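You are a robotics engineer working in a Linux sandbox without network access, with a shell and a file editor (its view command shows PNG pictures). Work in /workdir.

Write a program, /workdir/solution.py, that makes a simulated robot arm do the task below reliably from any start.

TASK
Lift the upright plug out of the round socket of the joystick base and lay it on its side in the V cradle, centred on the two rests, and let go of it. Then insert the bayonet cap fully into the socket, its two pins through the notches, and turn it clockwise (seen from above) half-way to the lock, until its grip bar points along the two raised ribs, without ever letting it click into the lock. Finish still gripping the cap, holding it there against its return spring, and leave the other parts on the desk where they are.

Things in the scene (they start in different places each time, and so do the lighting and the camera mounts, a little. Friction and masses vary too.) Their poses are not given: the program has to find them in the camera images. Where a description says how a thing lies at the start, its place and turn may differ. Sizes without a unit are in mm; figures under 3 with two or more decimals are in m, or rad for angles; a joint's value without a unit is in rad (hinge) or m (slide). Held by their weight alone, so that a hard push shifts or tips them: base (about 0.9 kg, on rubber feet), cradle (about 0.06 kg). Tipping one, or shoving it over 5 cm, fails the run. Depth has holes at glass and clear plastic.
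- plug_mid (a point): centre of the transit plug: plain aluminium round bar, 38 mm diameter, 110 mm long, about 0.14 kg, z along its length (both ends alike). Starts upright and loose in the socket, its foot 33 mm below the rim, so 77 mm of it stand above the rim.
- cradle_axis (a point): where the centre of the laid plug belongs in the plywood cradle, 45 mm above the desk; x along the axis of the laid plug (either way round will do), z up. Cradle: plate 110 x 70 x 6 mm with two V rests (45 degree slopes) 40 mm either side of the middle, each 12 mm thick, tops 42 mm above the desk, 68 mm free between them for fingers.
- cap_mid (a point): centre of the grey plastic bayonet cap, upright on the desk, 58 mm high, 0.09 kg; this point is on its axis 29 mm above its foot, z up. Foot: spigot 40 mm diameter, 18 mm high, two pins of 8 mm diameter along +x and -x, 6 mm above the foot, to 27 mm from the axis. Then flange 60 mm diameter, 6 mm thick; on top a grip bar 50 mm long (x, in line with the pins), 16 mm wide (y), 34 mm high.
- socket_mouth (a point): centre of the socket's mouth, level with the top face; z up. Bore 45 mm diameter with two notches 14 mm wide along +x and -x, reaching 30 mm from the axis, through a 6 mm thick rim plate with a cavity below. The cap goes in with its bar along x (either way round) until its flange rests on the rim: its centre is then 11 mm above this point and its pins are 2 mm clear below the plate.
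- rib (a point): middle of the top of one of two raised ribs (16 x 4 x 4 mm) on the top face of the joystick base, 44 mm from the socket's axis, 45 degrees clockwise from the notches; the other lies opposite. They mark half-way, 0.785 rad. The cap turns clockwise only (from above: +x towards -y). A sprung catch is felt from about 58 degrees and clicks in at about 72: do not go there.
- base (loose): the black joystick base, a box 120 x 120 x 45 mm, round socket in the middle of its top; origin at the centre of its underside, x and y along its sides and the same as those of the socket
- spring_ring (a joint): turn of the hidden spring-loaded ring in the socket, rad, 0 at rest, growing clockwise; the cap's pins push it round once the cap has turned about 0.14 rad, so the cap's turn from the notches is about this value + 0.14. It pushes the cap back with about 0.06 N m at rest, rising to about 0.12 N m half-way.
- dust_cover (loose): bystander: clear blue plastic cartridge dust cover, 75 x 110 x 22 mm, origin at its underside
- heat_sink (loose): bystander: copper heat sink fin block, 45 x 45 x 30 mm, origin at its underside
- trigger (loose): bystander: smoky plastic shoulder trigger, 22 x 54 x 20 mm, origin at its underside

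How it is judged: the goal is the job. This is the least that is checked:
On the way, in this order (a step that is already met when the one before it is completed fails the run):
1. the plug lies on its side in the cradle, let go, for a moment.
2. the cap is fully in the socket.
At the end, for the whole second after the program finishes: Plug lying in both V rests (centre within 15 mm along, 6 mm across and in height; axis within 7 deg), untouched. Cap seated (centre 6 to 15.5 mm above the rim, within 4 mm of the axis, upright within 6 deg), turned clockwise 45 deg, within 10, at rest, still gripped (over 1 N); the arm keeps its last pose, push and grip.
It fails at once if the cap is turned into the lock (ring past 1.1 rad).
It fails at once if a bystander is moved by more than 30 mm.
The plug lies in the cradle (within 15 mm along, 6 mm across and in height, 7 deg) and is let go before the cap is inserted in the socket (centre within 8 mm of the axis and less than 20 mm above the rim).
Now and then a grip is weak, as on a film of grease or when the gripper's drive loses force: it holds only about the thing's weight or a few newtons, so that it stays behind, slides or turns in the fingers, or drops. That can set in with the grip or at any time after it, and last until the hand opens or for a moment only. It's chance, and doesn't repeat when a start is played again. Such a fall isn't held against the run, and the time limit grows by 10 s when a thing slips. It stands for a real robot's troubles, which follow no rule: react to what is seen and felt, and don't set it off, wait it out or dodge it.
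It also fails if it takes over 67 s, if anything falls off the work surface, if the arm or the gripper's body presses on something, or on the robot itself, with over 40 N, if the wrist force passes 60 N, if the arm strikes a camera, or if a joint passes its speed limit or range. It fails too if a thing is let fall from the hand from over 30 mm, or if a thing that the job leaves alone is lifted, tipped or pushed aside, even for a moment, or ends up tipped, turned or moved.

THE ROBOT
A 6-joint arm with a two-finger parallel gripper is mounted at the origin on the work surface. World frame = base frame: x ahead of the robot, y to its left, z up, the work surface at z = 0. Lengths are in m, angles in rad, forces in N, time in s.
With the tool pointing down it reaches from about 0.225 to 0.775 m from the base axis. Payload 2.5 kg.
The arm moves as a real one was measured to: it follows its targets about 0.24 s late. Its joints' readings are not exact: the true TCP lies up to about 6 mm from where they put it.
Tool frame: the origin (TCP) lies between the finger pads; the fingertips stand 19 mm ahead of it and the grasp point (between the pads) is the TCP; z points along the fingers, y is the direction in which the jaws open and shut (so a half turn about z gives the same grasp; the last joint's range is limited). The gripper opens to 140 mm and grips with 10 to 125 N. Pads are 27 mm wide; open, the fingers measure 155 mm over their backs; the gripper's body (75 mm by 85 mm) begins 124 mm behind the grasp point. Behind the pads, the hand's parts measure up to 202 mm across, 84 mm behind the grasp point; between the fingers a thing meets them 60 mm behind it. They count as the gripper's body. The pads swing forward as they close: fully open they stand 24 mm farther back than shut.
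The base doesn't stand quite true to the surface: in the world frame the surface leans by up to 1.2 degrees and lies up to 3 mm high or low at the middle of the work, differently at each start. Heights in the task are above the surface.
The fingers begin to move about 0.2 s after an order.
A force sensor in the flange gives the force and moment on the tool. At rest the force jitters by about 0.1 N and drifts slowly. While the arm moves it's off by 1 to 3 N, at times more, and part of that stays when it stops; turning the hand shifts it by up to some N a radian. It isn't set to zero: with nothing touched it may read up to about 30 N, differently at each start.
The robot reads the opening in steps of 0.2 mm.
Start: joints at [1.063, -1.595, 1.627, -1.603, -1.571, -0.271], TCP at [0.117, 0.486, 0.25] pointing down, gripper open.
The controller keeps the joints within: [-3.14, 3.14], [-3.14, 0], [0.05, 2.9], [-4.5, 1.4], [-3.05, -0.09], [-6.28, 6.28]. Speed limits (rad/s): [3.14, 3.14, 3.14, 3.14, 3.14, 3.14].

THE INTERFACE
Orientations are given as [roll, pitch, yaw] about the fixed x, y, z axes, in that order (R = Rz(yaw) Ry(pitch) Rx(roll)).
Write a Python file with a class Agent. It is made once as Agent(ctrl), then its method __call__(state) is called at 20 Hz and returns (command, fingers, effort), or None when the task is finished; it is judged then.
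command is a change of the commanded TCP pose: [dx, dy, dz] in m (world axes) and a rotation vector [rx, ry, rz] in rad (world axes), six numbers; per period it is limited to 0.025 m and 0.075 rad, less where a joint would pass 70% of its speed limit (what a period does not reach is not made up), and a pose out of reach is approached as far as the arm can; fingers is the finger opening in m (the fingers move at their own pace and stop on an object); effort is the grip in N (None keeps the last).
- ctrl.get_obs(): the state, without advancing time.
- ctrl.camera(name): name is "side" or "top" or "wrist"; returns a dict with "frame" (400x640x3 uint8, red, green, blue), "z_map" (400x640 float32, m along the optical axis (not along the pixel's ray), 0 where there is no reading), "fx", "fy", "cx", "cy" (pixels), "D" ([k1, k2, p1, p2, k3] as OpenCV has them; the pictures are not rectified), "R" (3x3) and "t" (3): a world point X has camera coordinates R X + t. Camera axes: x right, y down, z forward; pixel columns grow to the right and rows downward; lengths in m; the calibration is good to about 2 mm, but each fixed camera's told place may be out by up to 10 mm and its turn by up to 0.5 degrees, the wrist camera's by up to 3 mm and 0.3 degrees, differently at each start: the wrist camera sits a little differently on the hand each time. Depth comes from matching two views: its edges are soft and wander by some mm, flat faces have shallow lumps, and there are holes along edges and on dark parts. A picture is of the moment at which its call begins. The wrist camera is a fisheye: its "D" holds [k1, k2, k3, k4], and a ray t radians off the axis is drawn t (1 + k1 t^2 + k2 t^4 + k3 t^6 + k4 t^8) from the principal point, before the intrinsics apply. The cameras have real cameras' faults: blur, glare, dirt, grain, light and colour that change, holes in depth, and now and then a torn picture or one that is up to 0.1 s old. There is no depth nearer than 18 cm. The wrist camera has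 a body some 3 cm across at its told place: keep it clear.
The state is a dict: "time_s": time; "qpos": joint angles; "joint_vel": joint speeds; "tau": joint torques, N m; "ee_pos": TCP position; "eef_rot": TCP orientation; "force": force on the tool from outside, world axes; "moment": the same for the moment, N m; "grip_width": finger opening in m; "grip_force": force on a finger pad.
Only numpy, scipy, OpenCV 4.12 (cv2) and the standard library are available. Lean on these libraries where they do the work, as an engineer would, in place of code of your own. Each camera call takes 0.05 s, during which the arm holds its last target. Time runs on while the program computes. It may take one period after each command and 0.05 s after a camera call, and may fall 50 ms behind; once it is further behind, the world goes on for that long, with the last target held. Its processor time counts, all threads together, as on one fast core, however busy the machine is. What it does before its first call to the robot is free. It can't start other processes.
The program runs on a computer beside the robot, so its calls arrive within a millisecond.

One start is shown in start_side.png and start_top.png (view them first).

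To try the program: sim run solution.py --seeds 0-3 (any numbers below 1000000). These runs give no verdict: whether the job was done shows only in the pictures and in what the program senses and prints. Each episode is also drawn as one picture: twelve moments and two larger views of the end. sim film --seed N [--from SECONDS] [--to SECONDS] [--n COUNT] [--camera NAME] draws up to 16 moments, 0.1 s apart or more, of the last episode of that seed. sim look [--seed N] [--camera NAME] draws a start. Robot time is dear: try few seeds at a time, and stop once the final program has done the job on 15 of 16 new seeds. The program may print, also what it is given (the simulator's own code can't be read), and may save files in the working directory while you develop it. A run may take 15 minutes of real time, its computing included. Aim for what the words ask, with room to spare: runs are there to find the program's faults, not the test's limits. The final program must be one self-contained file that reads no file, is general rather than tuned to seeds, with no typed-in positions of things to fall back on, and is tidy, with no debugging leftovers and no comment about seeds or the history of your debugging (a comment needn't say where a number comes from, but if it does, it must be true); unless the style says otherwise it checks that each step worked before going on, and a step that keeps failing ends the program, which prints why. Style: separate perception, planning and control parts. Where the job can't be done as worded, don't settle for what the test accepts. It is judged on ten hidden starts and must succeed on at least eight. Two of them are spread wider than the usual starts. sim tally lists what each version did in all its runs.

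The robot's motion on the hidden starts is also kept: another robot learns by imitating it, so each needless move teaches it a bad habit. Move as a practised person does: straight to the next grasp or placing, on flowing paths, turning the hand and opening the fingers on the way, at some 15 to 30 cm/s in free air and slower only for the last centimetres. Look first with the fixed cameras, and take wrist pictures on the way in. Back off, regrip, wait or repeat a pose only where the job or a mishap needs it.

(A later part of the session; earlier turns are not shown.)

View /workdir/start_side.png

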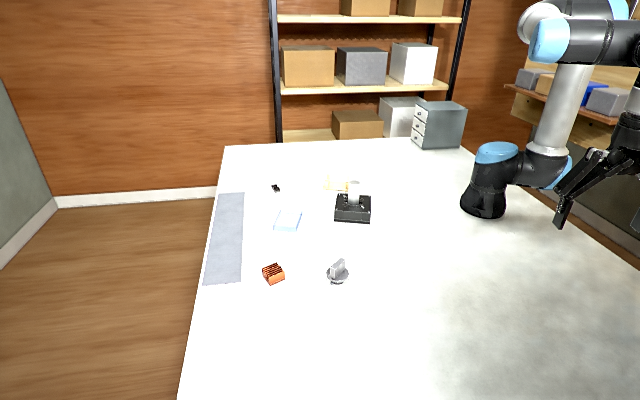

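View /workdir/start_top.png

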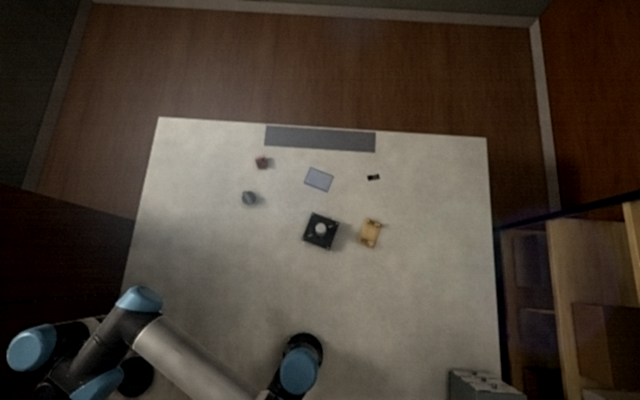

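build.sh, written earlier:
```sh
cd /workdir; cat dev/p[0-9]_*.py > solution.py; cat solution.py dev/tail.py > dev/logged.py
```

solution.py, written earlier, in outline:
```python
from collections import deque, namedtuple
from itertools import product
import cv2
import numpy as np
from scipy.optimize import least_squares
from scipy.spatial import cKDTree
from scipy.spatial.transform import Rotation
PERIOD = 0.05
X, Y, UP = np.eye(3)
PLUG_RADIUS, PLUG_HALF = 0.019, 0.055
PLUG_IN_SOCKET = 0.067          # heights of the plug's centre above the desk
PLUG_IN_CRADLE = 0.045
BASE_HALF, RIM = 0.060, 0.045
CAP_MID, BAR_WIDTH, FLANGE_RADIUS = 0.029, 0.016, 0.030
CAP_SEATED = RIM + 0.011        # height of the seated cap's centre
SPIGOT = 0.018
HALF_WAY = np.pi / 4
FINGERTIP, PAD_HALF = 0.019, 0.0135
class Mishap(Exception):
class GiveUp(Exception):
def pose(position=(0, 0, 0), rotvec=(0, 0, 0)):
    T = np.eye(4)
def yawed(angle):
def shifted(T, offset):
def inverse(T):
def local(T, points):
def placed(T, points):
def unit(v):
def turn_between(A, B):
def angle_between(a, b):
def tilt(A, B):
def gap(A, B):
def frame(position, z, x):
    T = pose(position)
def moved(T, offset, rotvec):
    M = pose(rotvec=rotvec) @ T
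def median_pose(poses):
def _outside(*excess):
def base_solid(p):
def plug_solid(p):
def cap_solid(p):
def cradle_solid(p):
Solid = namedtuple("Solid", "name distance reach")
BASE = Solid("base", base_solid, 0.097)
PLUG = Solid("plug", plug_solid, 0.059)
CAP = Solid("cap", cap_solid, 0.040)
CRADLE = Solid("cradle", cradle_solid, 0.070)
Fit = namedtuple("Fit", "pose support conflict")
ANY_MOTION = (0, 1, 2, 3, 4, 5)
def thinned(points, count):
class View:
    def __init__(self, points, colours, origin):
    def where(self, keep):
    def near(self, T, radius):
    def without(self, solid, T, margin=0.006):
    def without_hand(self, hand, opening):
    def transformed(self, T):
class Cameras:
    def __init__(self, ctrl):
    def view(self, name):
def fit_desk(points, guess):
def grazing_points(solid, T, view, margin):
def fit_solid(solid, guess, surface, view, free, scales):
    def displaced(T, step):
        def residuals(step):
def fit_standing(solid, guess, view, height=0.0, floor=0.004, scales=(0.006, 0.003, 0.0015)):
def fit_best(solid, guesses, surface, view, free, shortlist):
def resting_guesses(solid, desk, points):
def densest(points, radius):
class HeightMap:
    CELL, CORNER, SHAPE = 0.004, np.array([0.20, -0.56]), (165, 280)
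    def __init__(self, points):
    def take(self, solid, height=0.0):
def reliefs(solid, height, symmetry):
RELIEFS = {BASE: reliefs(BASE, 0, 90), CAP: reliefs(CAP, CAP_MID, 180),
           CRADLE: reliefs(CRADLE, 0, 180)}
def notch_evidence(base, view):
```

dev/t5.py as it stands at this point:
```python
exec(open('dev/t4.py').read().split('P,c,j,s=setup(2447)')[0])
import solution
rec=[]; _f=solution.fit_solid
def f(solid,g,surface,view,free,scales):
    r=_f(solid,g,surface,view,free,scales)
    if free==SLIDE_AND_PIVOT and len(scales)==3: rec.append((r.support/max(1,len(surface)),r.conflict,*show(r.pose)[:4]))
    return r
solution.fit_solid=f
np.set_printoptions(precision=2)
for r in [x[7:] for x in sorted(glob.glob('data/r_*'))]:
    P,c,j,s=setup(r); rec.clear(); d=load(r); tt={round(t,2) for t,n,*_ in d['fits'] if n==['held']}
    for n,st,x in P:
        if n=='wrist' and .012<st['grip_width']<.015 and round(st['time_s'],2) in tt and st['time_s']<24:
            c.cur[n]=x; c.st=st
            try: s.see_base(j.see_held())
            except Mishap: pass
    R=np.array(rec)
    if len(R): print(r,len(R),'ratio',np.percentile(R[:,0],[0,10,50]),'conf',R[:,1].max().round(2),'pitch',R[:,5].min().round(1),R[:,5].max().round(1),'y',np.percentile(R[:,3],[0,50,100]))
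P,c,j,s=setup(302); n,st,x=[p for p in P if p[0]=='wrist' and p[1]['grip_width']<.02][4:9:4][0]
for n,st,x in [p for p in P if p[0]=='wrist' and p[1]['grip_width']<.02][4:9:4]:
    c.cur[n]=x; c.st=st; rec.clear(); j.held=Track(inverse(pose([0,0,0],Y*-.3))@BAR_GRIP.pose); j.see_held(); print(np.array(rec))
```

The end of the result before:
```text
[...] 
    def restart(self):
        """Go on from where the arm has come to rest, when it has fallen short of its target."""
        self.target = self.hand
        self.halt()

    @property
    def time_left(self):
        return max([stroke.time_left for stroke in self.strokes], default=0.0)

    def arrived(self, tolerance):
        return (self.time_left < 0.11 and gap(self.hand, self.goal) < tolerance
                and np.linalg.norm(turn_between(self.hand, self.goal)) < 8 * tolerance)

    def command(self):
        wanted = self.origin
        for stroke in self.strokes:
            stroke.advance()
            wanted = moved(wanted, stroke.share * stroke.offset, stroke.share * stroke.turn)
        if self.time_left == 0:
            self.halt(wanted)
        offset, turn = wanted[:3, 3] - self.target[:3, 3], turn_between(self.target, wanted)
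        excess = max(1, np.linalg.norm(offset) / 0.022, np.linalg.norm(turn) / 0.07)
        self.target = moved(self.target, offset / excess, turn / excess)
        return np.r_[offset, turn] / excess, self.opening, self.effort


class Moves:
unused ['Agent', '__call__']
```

```bash
cd /workdir && grep -n "self.ctrl" dev/p4_ctrl.py; grep -n "surface\[:0\]" -B12 -A25 dev/p1_perc.py; grep -n "SPIGOT" dev/p*.py; grep -n "reach" dev/p1_perc.py; cat dev/build.sh
```

```text
31:        self.ctrl = ctrl
116:        self.ctrl, self.arm, self.scene = ctrl, Arm(ctrl), Scene(ctrl)
140:        self.arm.read(self.ctrl.get_obs())
137-    """Fit a solid to surface points and to the view's empty space, from coarse to fine.
138-
139-    free lists the motions allowed, in the guess's frame: 0 to 2 shift, 3 to 5 turn.
140-    """
141-    lever = np.array([1, 1, 1, 25, 25, 25])
142-
143-    def displaced(T, step):
144-        motion = np.zeros(6)
145-        motion[list(free)] = step
146-        motion *= lever
147-        return T @ pose(motion[:3], motion[3:])
148-
149:    T, empty, on = guess, np.empty((0, 3)), surface[:0]
150-    for scale in scales:
151-        on = surface[solid.distance(local(T, surface)) < 4 * scale]
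152-        if len(on) < 20:
153-            return Fit(guess, 0, 1.0)
154-        if view is not None and scale < 0.004:
155-            empty = thinned(grazing_points(solid, T, view, 2 * scale), 600)
156-        used = thinned(on, 2500 if scale < 0.002 else 600)
157-        points = np.vstack([used, empty])
158-
159-        def residuals(step):
160-            distance = solid.distance(local(displaced(T, step), points))
161-            distance[len(used):] = np.minimum(distance[len(used):], 0)
162-            return np.r_[distance, 0.3 * step]
163-
164-        step = least_squares(residuals, np.zeros(len(free)), loss="cauchy", f_scale=scale,
165-                             x_scale=scale, ftol=1e-4, xtol=1e-2, gtol=None, max_nfev=10).x
166-        T = displaced(T, step)
167-    on = on[abs(solid.distance(local(T, on))) < 2 * scales[-1]]
168-    if view is not None:
169-        # A point that matches a face turned away from the camera is no support.
170-        rays = (on - view.origin) / np.linalg.norm(on - view.origin, axis=1, keepdims=True)
171-        on = on[solid.distance(local(T, on - 0.0035 * rays)) > -0.001]
172-    inside = np.sum(solid.distance(local(T, empty)) < -scales[-1])
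173-    return Fit(T, len(on), inside / max(len(on), 1))
174-
dev/p0_head.py:27:SPIGOT = 0.018
dev/p5_job.py:91:            return scene.socket() @ pose(offset + UP * SPIGOT) @ plan.place
39:Solid = namedtuple("Solid", "name distance reach")
122:    passing = np.flatnonzero((eye @ eye - nearest ** 2 < solid.reach ** 2)
126:    travelled = np.minimum(nearest[passing] - solid.reach, limit)
183:    view = view.near(start, solid.reach + 0.07)
cd /workdir; cat dev/p[0-9]_*.py > solution.py; cat solution.py dev/tail.py > dev/logged.py
```

```bash
cd /workdir && sed -n 10,50p dev/p0_head.py; sed -n 25,60p dev/p4_ctrl.py; sed -n 34,42p dev/p1_perc.py
```

```text
import cv2
import numpy as np
from scipy.optimize import least_squares
from scipy.spatial import cKDTree
from scipy.spatial.transform import Rotation

cv2.setNumThreads(1)

PERIOD = 0.05
X, Y, UP = np.eye(3)

PLUG_RADIUS, PLUG_HALF = 0.019, 0.055
PLUG_IN_SOCKET = 0.067          # heights of the plug's centre above the desk
PLUG_IN_CRADLE = 0.045
BASE_HALF, RIM = 0.060, 0.045
CAP_MID, BAR_WIDTH, FLANGE_RADIUS = 0.029, 0.016, 0.030
CAP_SEATED = RIM + 0.011        # height of the seated cap's centre
SPIGOT = 0.018
HALF_WAY = np.pi / 4
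FINGERTIP, PAD_HALF = 0.019, 0.0135


class Mishap(Exception):
    """A step did not work; it may be tried again."""


class GiveUp(Exception):
    """A step keeps failing, so the job ends."""


# ---------------------------------------------------------------------------------- geometry

def pose(position=(0, 0, 0), rotvec=(0, 0, 0)):
    T = np.eye(4)
    T[:3, :3] = cv2.Rodrigues(np.asarray(rotvec, float))[0]
    T[:3, 3] = position
    return T


def yawed(angle):
    return pose(rotvec=UP * angle)
class Arm:
    """Turns goals into commands, one for each period, and keeps the latest readings."""

    TURN_RATE, JOINT_RATE = 1.25, 1.7

    def __init__(self, ctrl):
        self.ctrl = ctrl
        self.wrenches = deque(maxlen=11)
        self.read(ctrl.get_obs())
        self.strokes = []
        self.origin = self.target = self.goal = self.hand
        self.opening, self.effort = self.width, None

    def read(self, state):
        self.hand = pose(state["ee_pos"], Rotation.from_euler("xyz", state["eef_rot"]).as_rotvec())
        self.q, self.time = np.array(state["qpos"]), state["time_s"]
        self.width, self.squeeze = state["grip_width"], state["grip_force"]
        self.wrench = np.r_[state["force"], state["moment"]]
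        self.wrenches.append(self.wrench)

    def steady_wrench(self):
        return np.median(self.wrenches, axis=0)

    def move(self, goal, speed, ramp=0.4, turn_rate=TURN_RATE):
        """Add a stroke from the present goal to a new one."""
        offset, turn = goal[:3, 3] - self.goal[:3, 3], turn_between(self.goal, goal)
        duration = max(np.linalg.norm(offset) / speed, np.linalg.norm(turn) / turn_rate)
        if duration > 0.5:
            q = joints_for(self.goal, self.q)
            path = None if q is None else joint_path(self.goal, goal, q, 6)
            if path is not None:
                duration = max(duration, 6 * abs(np.diff(path, axis=0)).max() / self.JOINT_RATE)
        stroke = Stroke(offset, turn, duration, ramp)
        self.strokes.append(stroke)
        self.goal = goal
        return stroke
    slope = _outside(slab, along - 0.034, abs(across + 0.004) - 0.004)
    foot = _outside(slab, y - 0.024, z - groove)
    return np.minimum.reduce([plate, slope, foot])


Solid = namedtuple("Solid", "name distance reach")
BASE = Solid("base", base_solid, 0.097)
PLUG = Solid("plug", plug_solid, 0.059)
CAP = Solid("cap", cap_solid, 0.040)
```

```bash
cd /workdir && grep -n "arm\.ctrl" dev/*.py; sed -i '31d' dev/p4_ctrl.py && sed -i 's/    T, empty, on = guess, np.empty((0, 3)), surface\[:0\]/    T, empty = guess, np.empty((0, 3))/; s/^Solid = namedtuple("Solid", "name distance reach")/Solid = namedtuple("Solid", "name distance reach")      # reach: radius of a sphere round it/' dev/p1_perc.py && sed -i 's/^SPIGOT = 0.018/SPIGOT = 0.018                  # how far the cap goes into the socket/' dev/p0_head.py && sh dev/build.sh && python3 -c "import solution" && md5sum solution.py && sim run solution.py --seeds 100-103
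```

```text
cd0d5dd5c7ea01826884281ba563927d  solution.py
seed 100: ran (23.76 s, 0.51 s of it while the program computed)
  peaks (forces smoothed over 0.04 s; joint_speed as a share of its limit): {'wrist_N': 12.49, 'joint_speed': 0.32}
  printed:
     10.8 s  the plug lies in the cradle
     20.4 s  the cap is seated
     22.5 s  holding the cap turned 44.5 degrees clockwise, its centre 11.3 mm above the rim
seed 101: ran (23.41 s, 0.41 s of it while the program computed)
  peaks (forces smoothed over 0.04 s; joint_speed as a share of its limit): {'wrist_N': 15.94, 'joint_speed': 0.35}
  printed:
     10.8 s  the plug lies in the cradle
     20.0 s  the cap is seated
     22.1 s  holding the cap turned 44.8 degrees clockwise, its centre 11.3 mm above the rim
seed 102: ran (23.69 s, 0.44 s of it while the program computed)
  peaks (forces smoothed over 0.04 s; joint_speed as a share of its limit): {'wrist_N': 22.02, 'joint_speed': 0.3}
  printed:
     10.1 s  the plug lies in the cradle
     20.3 s  the cap is seated
     22.4 s  holding the cap turned 45.0 degrees clockwise, its centre 11.4 mm above the rim
seed 103: ran (24.07 s, 0.52 s of it while the program computed)
  peaks (forces smoothed over 0.04 s; joint_speed as a share of its limit): {'wrist_N': 18.31, 'joint_speed': 0.29}
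  printed:
     10.8 s  the plug lies in the cradle
     20.7 s  the cap is seated
     22.8 s  holding the cap turned 43.5 degrees clockwise, its centre 11.4 mm above the rim
seed 100 drawn, picture: /workdir/pics/film_50_100.png
seed 101 drawn, picture: /workdir/pics/film_50_101.png
seed 102 drawn, picture: /workdir/pics/film_50_102.png
seed 103 drawn, picture: /workdir/pics/film_50_103.png
4 run
```

View /workdir/pics/film_50_100.png

View /workdir/pics/film_50_101.png

View /workdir/pics/film_50_102.png

View /workdir/pics/film_50_103.png

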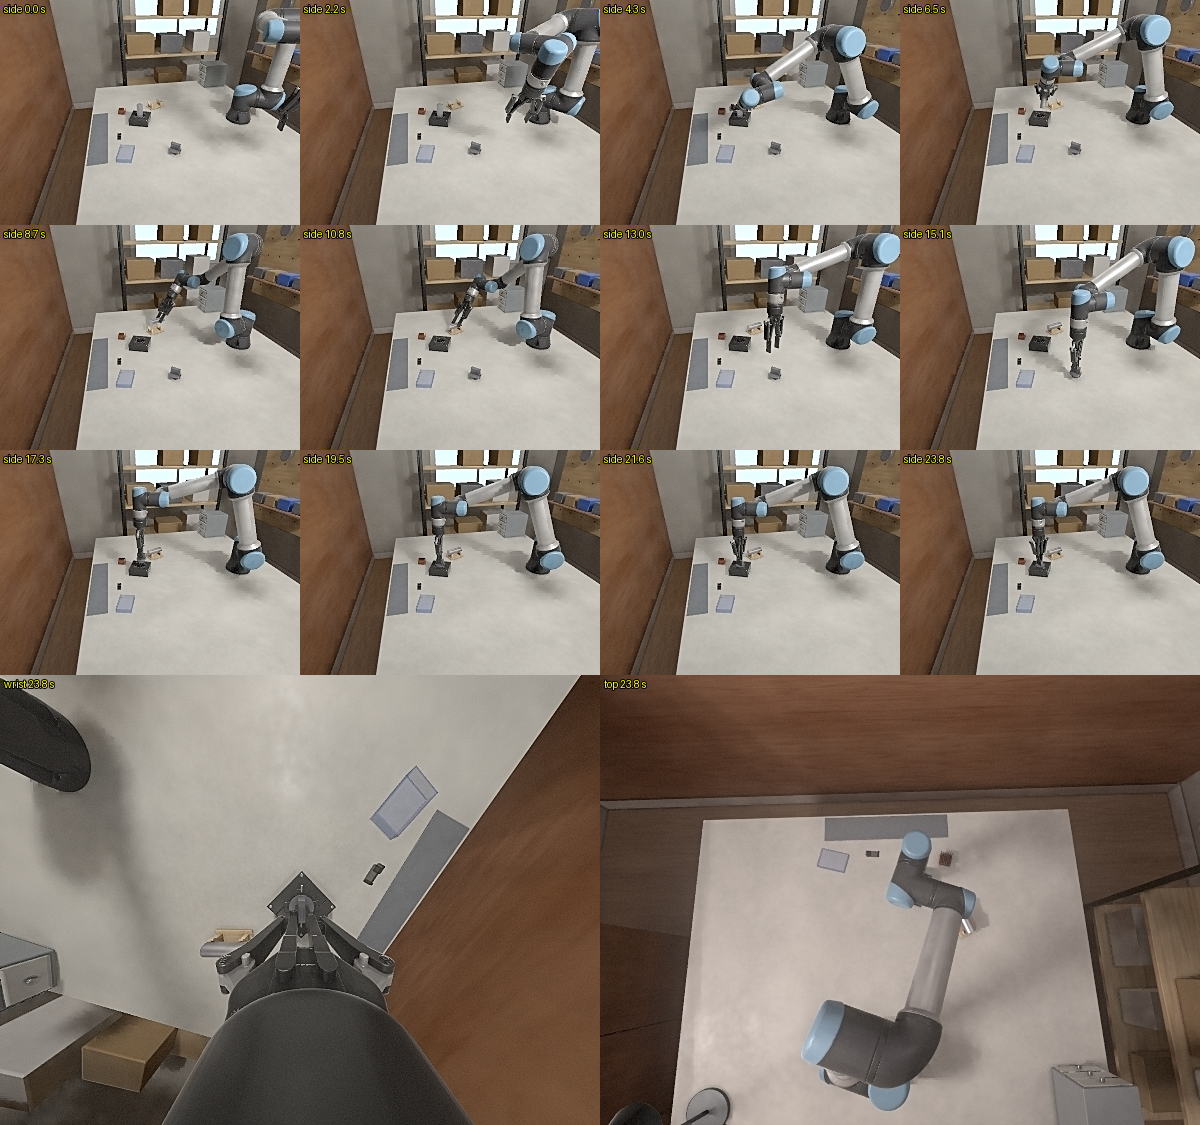

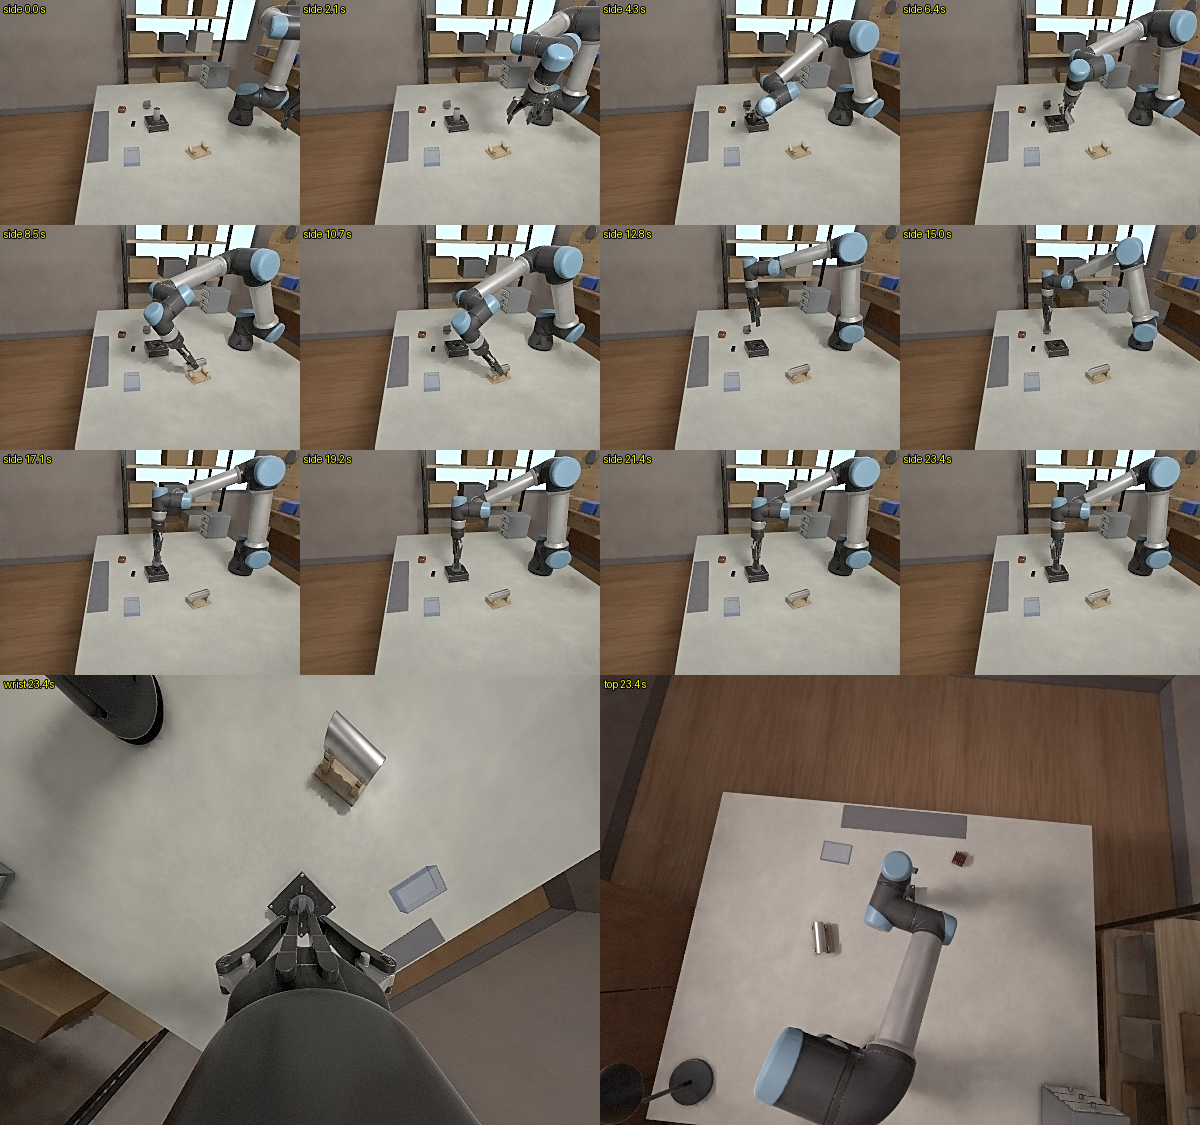

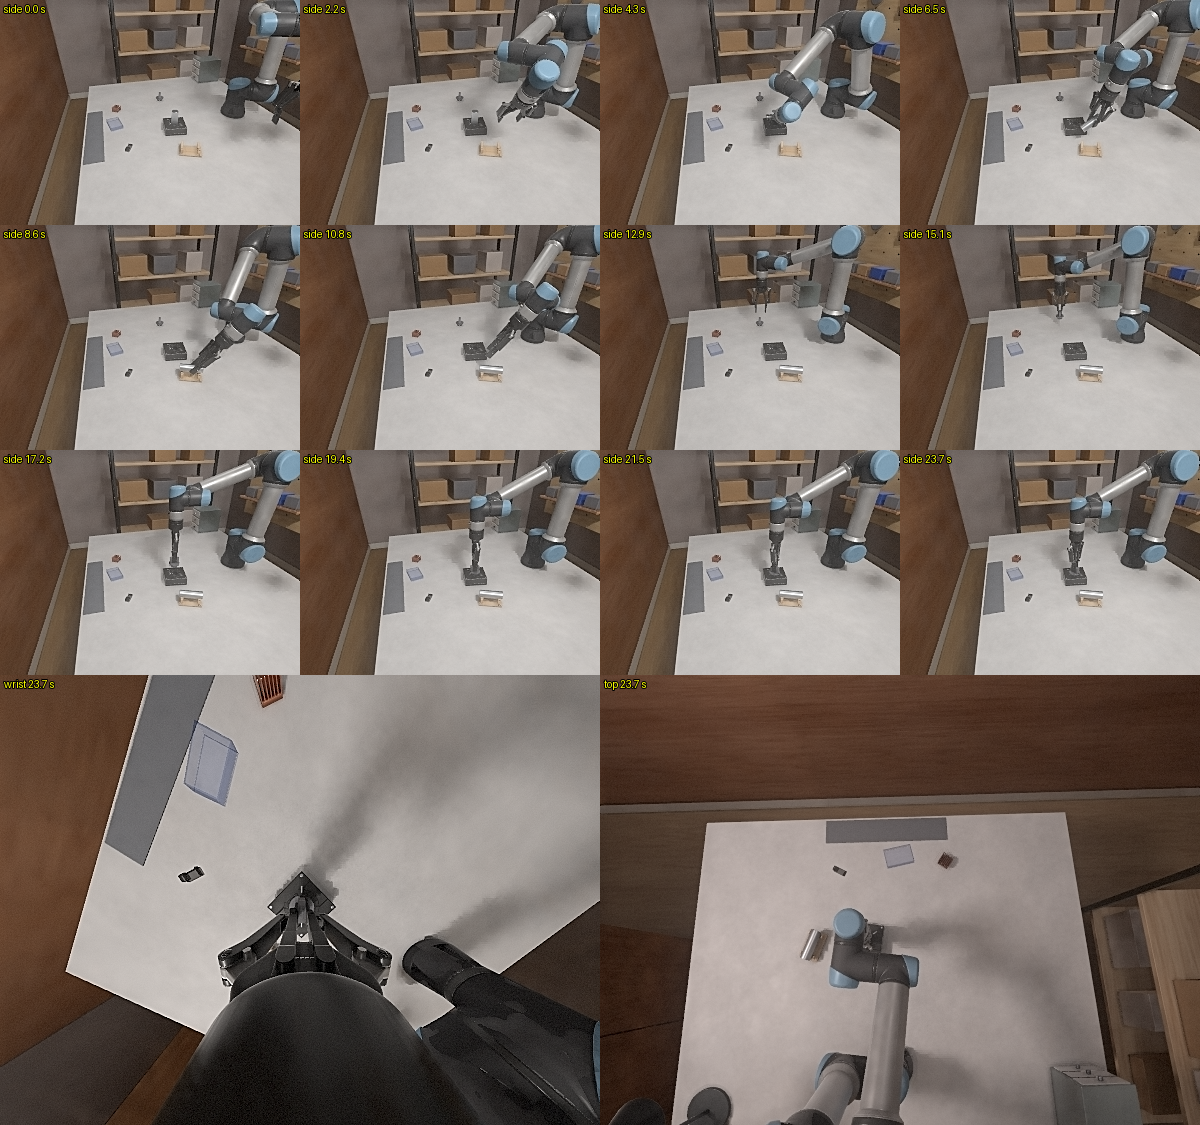

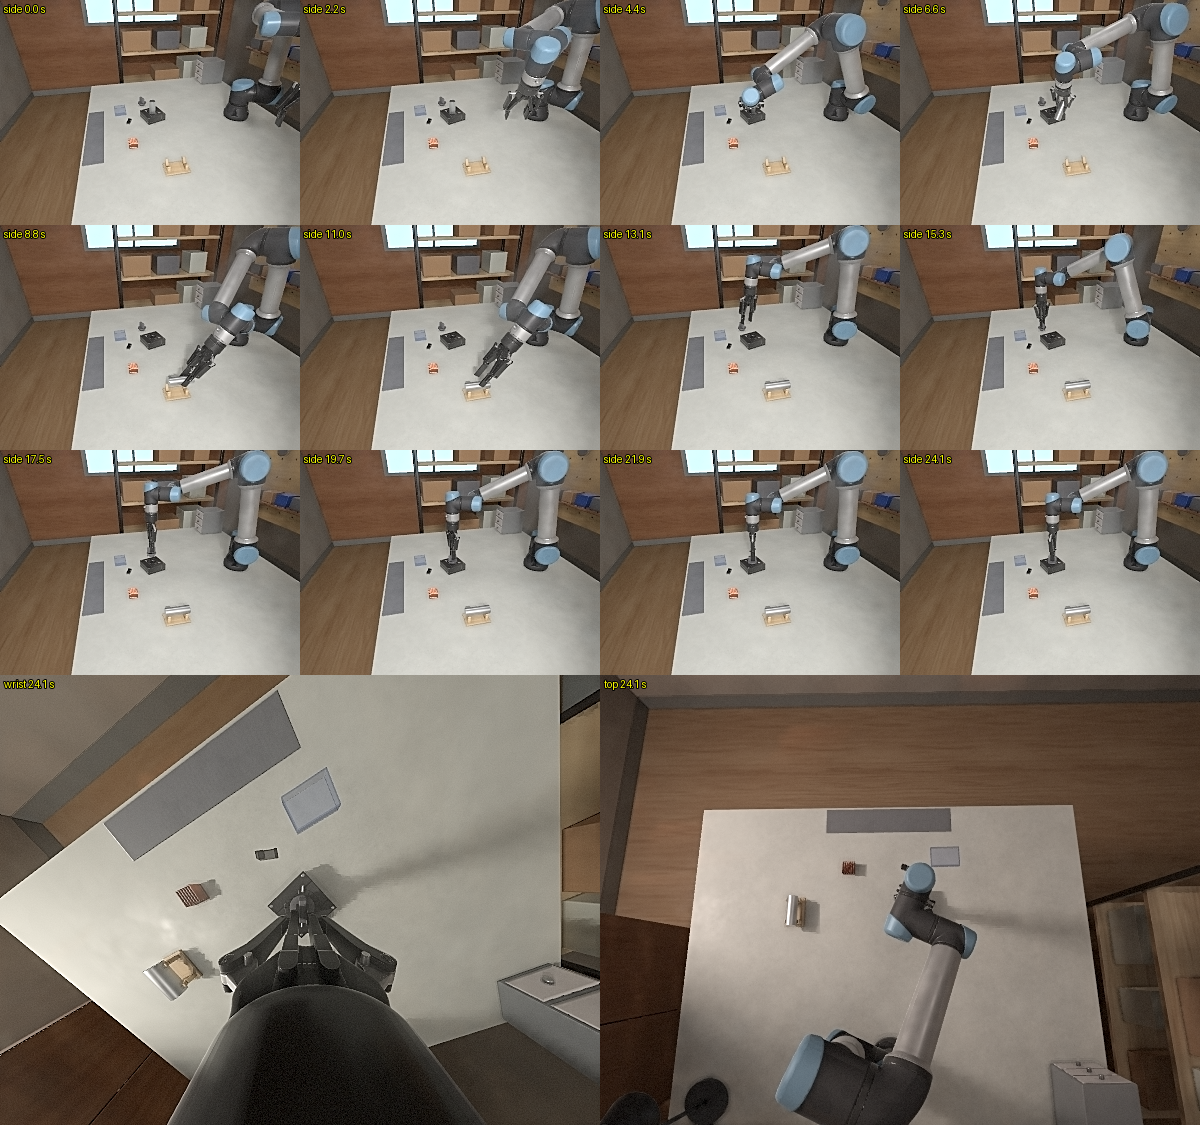

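```bash
cd /workdir && sim run solution.py --seeds 104-107
```

```text
seed 104: ran (21.83 s, 0.43 s of it while the program computed)
  peaks (forces smoothed over 0.04 s; joint_speed as a share of its limit): {'wrist_N': 14.7, 'joint_speed': 0.37}
  printed:
      9.5 s  the plug lies in the cradle
     18.4 s  the cap is seated
     20.5 s  holding the cap turned 44.8 degrees clockwise, its centre 11.3 mm above the rim
seed 105: ran (24.23 s, 0.48 s of it while the program computed)
  peaks (forces smoothed over 0.04 s; joint_speed as a share of its limit): {'wrist_N': 16.19, 'joint_speed': 0.31}
  printed:
     10.6 s  the plug lies in the cradle
     20.8 s  the cap is seated
     22.9 s  holding the cap turned 44.5 degrees clockwise, its centre 11.6 mm above the rim
seed 106: ran (23.59 s, 0.44 s of it while the program computed)
  peaks (forces smoothed over 0.04 s; joint_speed as a share of its limit): {'wrist_N': 12.31, 'joint_speed': 0.26}
  printed:
     10.8 s  the plug lies in the cradle
     20.2 s  the cap is seated
     22.3 s  holding the cap turned 44.4 degrees clockwise, its centre 11.6 mm above the rim
seed 107: ran (24.87 s, 0.47 s of it while the program computed)
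  peaks (forces smoothed over 0.04 s; joint_speed as a share of its limit): {'wrist_N': 15.15, 'joint_speed': 0.28}
  printed:
     10.6 s  the plug lies in the cradle
     21.5 s  the cap is seated
     23.6 s  holding the cap turned 44.7 degrees clockwise, its centre 11.4 mm above the rim
seed 104 drawn, picture: /workdir/pics/film_54_104.png
seed 105 drawn, picture: /workdir/pics/film_54_105.png
seed 106 drawn, picture: /workdir/pics/film_54_106.png
seed 107 drawn, picture: /workdir/pics/film_54_107.png
4 run
```

View /workdir/pics/film_54_104.png

View /workdir/pics/film_54_105.png

View /workdir/pics/film_54_106.png

View /workdir/pics/film_54_107.png

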